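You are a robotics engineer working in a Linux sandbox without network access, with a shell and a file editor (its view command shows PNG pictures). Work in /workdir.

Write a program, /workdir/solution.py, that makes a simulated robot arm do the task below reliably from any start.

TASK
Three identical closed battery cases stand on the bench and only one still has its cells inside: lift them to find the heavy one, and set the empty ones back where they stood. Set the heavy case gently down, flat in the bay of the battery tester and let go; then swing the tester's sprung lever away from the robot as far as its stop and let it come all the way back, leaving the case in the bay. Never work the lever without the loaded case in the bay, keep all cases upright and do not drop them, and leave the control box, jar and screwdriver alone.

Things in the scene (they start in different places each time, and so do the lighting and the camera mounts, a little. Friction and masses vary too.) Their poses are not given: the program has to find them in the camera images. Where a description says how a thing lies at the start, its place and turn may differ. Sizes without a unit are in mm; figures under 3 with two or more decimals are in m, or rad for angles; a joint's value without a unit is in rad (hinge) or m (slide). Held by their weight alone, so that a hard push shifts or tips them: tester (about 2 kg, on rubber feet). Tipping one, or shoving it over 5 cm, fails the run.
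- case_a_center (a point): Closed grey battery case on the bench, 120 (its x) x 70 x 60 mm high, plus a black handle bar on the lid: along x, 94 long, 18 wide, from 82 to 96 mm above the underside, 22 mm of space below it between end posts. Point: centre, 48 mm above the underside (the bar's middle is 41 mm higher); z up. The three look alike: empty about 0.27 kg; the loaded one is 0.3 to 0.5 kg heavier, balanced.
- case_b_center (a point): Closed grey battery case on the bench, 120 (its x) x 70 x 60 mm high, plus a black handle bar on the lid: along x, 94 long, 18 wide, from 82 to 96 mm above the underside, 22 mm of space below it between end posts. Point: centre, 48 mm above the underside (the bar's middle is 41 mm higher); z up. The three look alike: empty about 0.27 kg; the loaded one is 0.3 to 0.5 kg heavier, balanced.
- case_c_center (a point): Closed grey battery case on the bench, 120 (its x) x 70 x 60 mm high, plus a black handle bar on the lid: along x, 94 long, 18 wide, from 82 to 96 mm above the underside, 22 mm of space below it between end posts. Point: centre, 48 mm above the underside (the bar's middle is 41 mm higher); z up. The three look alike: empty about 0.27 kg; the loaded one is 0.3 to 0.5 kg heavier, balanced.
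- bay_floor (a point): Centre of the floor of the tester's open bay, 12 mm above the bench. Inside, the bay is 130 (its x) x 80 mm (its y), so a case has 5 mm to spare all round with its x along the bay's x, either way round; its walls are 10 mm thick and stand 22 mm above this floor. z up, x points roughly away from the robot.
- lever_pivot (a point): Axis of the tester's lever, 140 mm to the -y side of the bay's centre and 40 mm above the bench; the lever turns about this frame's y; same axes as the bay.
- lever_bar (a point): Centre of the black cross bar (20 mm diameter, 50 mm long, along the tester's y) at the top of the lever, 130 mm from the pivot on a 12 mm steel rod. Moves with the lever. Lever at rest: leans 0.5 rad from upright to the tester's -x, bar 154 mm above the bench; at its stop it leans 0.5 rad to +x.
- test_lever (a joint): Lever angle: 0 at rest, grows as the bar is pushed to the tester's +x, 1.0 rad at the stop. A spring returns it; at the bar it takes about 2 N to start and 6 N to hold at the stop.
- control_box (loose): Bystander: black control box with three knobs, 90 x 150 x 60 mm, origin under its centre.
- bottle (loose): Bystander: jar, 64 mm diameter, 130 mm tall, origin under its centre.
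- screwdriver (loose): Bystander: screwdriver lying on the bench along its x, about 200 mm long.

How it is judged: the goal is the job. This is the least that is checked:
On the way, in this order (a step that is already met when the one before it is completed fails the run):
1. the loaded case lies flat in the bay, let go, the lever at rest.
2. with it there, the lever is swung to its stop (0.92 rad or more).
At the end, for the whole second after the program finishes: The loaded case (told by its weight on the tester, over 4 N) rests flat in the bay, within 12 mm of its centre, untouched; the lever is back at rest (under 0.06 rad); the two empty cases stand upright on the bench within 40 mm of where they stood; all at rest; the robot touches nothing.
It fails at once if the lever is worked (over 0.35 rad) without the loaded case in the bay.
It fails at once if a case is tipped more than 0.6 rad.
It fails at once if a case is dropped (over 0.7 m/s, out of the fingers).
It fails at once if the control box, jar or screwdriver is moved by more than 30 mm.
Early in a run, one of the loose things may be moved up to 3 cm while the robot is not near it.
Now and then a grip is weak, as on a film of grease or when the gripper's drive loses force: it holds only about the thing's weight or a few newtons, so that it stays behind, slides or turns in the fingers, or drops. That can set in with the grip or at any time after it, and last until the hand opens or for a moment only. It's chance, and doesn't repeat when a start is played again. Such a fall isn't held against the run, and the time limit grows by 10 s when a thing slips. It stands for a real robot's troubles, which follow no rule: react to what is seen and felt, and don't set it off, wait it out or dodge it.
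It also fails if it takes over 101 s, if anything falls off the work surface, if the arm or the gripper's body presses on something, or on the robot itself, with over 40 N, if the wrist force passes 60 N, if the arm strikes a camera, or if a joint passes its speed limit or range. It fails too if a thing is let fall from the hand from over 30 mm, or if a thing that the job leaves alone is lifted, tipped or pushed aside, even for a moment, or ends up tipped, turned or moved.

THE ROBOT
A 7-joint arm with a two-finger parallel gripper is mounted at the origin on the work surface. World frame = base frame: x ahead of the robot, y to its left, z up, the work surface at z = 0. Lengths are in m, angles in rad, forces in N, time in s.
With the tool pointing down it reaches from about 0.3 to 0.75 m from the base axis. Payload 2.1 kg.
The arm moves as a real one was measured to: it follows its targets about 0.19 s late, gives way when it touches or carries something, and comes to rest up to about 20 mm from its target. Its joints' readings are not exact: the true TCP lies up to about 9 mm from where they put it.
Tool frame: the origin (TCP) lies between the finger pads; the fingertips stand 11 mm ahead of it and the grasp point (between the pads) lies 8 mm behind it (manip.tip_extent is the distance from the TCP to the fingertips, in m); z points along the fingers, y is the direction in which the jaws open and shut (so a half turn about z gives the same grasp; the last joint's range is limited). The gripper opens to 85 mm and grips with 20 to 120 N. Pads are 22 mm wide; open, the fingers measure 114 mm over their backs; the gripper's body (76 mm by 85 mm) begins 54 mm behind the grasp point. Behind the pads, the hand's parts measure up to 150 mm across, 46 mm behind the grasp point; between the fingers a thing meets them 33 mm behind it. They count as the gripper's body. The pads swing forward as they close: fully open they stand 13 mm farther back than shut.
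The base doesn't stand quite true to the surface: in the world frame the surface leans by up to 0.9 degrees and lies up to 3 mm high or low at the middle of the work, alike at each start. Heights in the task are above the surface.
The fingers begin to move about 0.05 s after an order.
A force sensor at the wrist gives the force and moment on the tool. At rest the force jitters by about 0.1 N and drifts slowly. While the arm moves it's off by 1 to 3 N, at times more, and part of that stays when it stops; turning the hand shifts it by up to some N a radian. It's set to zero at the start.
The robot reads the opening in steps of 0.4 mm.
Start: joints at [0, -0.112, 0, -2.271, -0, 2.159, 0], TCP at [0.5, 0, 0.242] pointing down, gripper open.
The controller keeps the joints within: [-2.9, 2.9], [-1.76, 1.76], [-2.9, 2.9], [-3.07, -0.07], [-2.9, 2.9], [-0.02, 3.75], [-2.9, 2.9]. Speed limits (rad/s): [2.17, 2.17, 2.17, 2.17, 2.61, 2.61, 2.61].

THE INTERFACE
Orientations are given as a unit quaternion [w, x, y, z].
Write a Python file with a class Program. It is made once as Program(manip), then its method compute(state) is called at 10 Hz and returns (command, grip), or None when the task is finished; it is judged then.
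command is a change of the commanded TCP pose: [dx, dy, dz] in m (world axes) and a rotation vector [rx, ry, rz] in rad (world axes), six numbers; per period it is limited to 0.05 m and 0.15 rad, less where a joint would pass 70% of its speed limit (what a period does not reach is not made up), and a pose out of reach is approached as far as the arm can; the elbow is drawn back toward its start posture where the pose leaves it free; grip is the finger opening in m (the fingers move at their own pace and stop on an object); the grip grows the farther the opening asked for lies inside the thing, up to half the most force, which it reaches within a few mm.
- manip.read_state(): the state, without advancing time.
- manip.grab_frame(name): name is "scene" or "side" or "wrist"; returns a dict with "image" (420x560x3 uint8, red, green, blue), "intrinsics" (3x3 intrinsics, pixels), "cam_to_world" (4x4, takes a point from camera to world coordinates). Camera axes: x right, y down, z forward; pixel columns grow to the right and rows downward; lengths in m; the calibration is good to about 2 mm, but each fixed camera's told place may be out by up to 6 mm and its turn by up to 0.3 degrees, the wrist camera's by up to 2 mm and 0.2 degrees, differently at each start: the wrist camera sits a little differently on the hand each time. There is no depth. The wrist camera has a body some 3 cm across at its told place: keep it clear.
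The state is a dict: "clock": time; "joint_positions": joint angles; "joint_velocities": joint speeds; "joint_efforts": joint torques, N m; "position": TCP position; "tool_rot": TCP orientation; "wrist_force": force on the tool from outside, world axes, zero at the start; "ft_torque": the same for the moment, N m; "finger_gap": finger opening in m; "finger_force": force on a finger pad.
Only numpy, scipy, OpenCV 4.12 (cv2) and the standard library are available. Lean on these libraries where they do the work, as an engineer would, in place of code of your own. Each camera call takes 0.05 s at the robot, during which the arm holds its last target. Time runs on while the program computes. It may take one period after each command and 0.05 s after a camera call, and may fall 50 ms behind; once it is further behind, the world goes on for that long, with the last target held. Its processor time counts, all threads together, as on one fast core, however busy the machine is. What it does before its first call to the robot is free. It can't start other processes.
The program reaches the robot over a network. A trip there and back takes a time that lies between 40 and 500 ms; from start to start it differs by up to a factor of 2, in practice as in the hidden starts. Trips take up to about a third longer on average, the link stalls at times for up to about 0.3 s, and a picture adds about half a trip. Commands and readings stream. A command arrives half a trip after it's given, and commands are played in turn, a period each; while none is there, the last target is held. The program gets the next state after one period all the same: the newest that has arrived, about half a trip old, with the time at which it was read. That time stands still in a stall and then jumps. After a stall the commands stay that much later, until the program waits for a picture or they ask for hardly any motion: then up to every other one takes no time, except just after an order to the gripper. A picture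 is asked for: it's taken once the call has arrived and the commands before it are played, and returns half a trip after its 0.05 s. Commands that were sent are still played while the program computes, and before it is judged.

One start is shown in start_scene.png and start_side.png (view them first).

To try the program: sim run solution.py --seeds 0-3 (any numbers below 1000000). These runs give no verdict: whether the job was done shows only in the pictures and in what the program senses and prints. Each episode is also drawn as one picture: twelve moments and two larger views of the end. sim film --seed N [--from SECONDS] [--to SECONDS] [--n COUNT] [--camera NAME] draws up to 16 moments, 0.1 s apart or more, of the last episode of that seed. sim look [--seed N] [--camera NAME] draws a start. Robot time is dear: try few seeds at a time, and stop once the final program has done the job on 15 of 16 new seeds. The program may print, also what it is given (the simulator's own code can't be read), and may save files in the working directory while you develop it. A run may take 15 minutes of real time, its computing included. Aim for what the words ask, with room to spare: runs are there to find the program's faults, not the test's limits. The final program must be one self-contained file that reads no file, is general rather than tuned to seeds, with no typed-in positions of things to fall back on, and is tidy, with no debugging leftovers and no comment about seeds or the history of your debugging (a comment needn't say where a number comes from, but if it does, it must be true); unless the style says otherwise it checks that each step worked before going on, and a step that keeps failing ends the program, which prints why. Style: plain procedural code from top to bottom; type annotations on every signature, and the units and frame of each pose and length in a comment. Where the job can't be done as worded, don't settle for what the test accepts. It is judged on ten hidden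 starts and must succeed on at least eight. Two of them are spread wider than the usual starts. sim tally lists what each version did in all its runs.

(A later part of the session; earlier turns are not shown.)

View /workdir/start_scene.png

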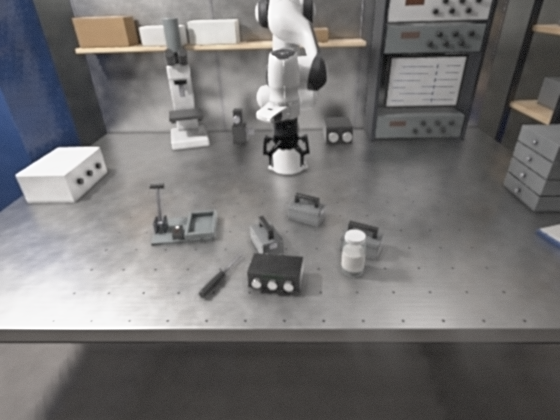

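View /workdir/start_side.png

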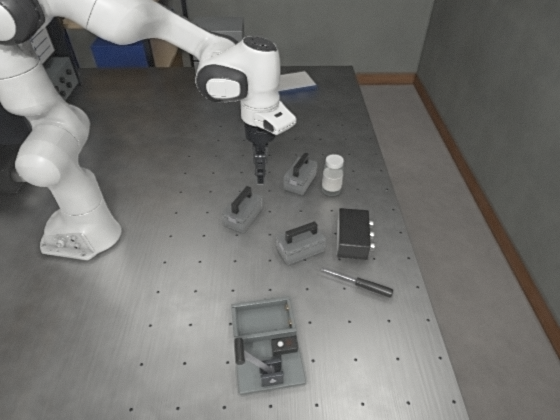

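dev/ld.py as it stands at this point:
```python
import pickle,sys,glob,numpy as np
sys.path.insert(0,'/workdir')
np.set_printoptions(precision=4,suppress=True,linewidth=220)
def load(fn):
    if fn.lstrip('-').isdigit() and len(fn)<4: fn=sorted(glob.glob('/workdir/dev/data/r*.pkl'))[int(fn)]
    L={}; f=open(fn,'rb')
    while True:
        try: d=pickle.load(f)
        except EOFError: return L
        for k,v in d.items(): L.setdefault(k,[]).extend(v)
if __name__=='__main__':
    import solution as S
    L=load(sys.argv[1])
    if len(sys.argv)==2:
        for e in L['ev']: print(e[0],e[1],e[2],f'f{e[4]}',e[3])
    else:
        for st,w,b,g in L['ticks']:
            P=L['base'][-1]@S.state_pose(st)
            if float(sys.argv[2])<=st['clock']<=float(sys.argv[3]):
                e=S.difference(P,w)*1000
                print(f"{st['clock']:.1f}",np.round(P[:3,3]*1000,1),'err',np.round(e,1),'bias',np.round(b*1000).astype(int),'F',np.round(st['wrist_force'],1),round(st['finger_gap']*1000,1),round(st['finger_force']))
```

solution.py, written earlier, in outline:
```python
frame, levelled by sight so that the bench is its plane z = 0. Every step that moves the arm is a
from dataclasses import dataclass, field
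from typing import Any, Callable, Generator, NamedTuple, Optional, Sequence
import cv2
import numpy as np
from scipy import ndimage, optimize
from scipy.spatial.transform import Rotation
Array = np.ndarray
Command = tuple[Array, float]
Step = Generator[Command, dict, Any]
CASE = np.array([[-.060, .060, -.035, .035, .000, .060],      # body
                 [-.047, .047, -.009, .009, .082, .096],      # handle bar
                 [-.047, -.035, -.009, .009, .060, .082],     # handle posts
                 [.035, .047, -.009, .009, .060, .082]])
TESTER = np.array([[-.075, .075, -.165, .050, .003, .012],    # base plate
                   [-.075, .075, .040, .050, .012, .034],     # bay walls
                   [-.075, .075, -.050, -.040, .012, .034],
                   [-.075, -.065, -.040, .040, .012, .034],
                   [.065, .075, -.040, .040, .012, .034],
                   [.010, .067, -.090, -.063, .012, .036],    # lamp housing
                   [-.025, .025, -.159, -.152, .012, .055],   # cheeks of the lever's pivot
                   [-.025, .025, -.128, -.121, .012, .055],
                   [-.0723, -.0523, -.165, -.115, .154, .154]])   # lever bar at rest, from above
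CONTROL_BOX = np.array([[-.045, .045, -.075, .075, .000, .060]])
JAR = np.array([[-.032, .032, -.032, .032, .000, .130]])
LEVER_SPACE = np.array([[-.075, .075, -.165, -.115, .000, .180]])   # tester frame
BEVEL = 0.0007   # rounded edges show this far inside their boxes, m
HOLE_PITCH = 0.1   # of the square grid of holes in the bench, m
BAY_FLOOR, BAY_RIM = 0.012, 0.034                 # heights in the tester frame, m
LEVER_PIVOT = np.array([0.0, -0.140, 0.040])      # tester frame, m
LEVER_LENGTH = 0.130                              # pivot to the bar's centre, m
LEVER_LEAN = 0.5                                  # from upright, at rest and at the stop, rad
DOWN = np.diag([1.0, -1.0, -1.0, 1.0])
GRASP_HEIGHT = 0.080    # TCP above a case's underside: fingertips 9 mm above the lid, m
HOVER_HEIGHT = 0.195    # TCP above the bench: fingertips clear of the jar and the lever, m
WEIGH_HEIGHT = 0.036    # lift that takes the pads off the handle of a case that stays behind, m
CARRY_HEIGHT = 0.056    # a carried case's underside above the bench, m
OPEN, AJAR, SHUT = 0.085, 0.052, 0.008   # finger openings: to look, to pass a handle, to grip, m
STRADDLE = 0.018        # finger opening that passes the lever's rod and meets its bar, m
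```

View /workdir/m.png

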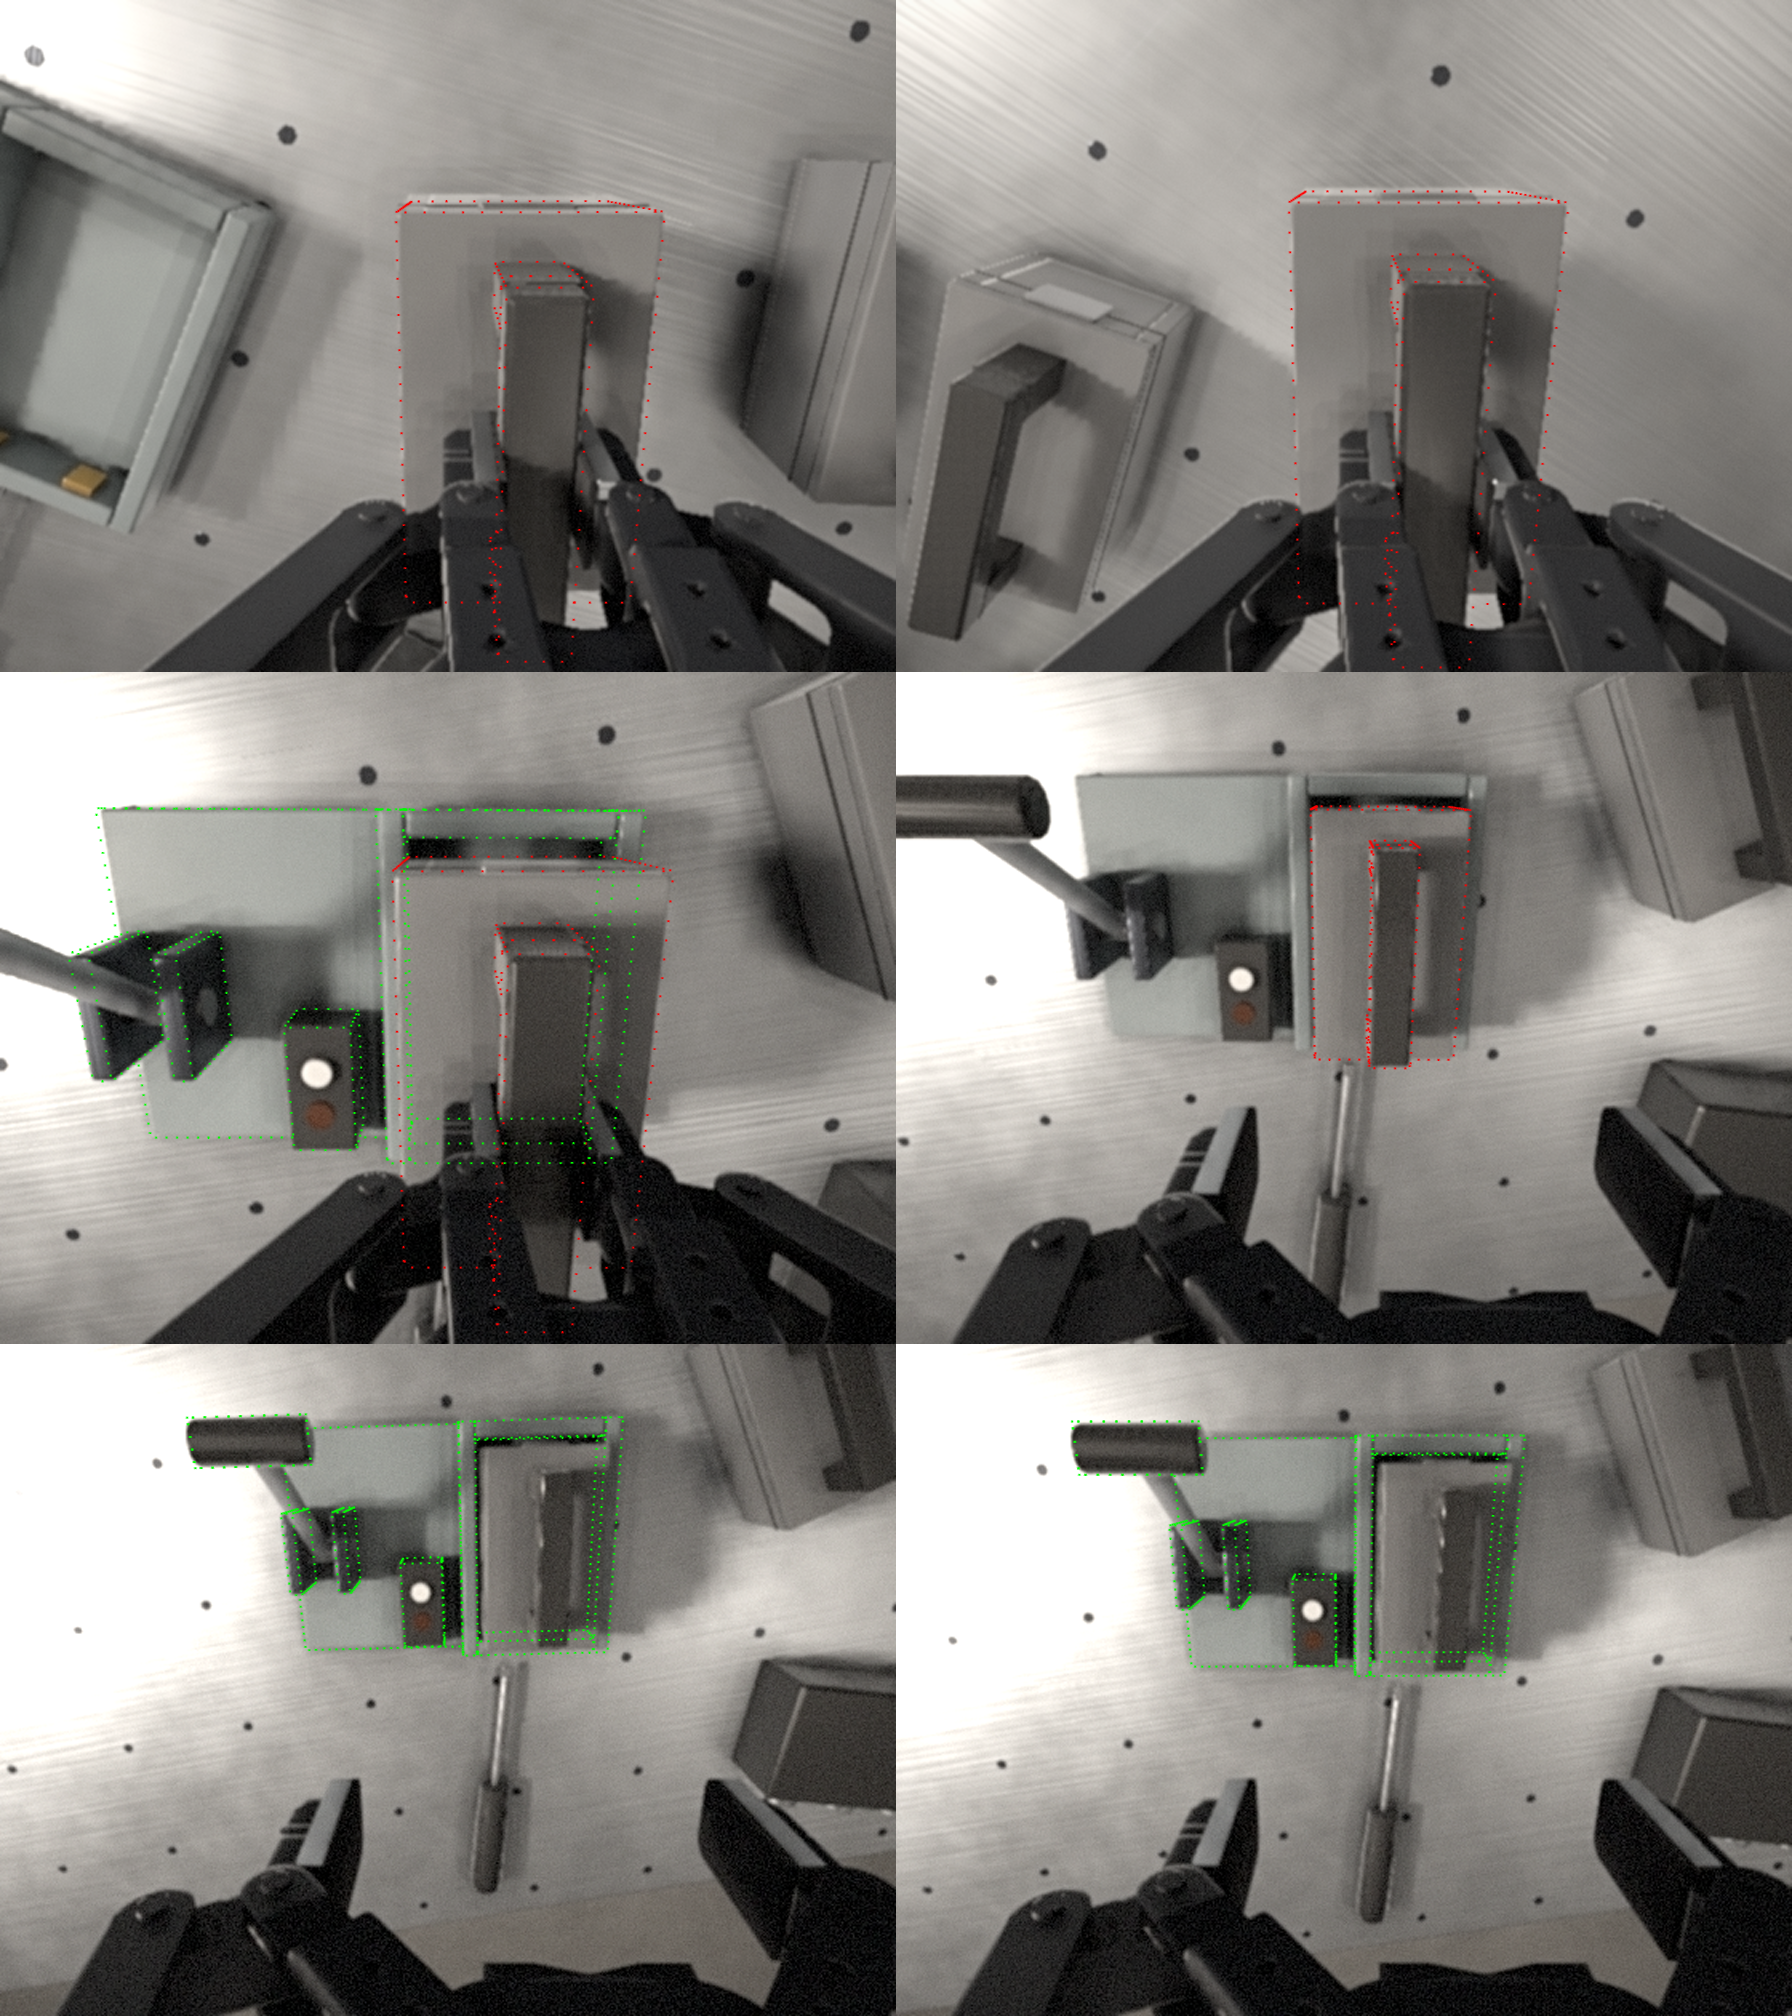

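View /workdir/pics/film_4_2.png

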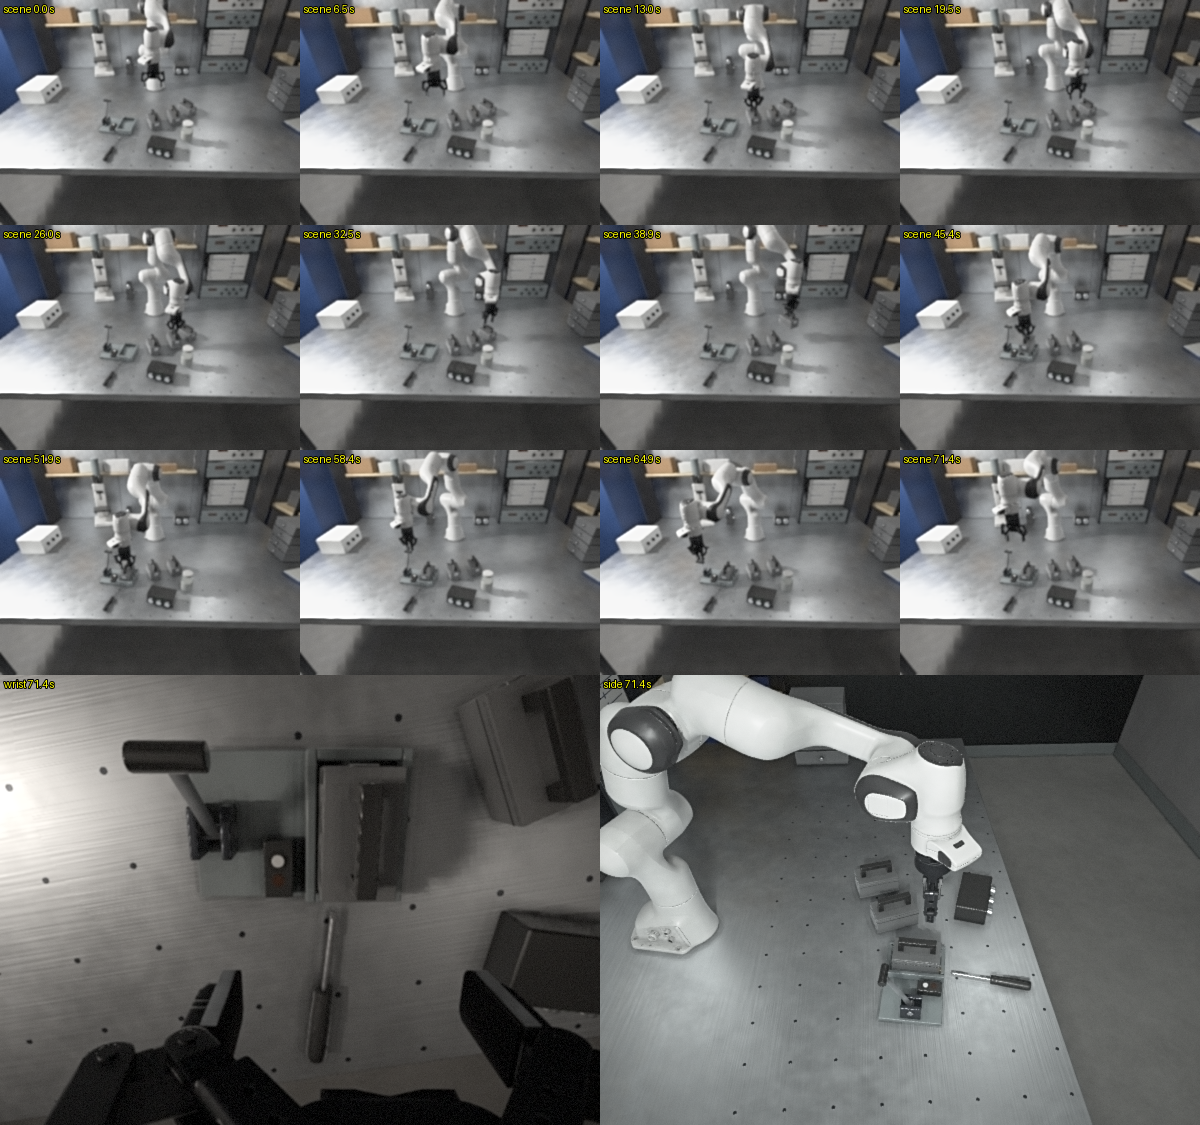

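```bash
cd /workdir/dev; cat > fr.py <<'E'
from ld import *
import solution as S, cv2
DH=[(0,.333,0),(0,0,-1),(0,.316,1),(.0825,0,1),(-.0825,.384,-1),(0,0,1),(.088,0,1)]
def fk(q):
    T=np.eye(4);out=[]
    for (a,d,al),t in zip(DH,q):
        T=T@S.shifted(np.eye(4),[a,0,0,al*np.pi/2,0,0])@S.make_pose([0,0,d],t); out.append(T)
    return out
def jac(q,p): return np.array([np.r_[np.cross(T[:3,2],p-T[:3,3]),T[:3,2]] for T in fk(q)]).T
if __name__=='__main__':
    L=load('-1'); B=L['base']; tk=L['ticks']
    for i in (0,200,400): print((np.linalg.inv(fk(tk[i][0]['joint_positions'])[-1])@S.state_pose(tk[i][0]))[:3].ravel())
    E=[];V=[];Q=[]
    sent=[np.linalg.inv(B[i])@S.shifted(t[1],t[2]) for i,t in enumerate(tk)]
    for i in range(3,len(tk)):
        st=tk[i][0]; J=jac(st['joint_positions'],st['position'])
        E.append(np.linalg.pinv(J)@S.difference(sent[i-3],S.state_pose(st))); V.append(st['joint_velocities']);Q.append(st['joint_positions'])
    E=np.array(E);V=np.array(V); print(np.min(Q,0),np.max(Q,0))
    im=np.full((900,1800,3),255,np.uint8)
    for j in range(7):
        ox,oy=225+450*(j%4),225+450*(j//4); cv2.line(im,(ox-200,oy),(ox+200,oy),0);cv2.line(im,(ox,oy-200),(ox,oy+200),0)
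        for k in range(-4,5): cv2.line(im,(ox-5,oy+k*50),(ox+5,oy+k*50),0)
        for e,v in zip(E[:,j],V[:,j]):
            if abs(v)<.2 and abs(e)<.04: cv2.circle(im,(int(ox+v*1000),int(oy-e*5000)),2,(255,0,0),-1)
        m=(abs(V[:,j])>.015)&(abs(V[:,j])<.15); print(j+1,np.linalg.lstsq(np.c_[np.sign(V[m,j]),V[m,j],np.ones(m.sum())],E[m,j],rcond=None)[0])
    cv2.imwrite('../m.png',im)
E
python3 fr.py
```

View /workdir/m.png

```text
[ 1.      0.      0.     -0.     -0.      1.     -0.     -0.     -0.      0.      1.      0.2694]
[ 1.     -0.     -0.      0.      0.      1.     -0.     -0.     -0.      0.      1.      0.2694]
[ 1.     -0.      0.      0.      0.      1.     -0.     -0.     -0.      0.      1.      0.2694]
[-0.4961 -0.1594 -0.2546 -2.4628 -0.0525  1.573  -0.3752] [ 0.5242  0.5956  0.1049 -1.4815  0.0785  2.6246  0.1244]
1 [ 0.0036 -0.0141  0.0012]
2 [ 0.0145  0.038  -0.0077]
3 [ 0.0018 -0.0186 -0.0014]
4 [ 0.0218 -0.0464  0.0083]
5 [ 0.0173  0.0108 -0.001 ]
6 [ 0.0179  0.0723 -0.0075]
7 [ 0.0301 -0.0772  0.0007]
```

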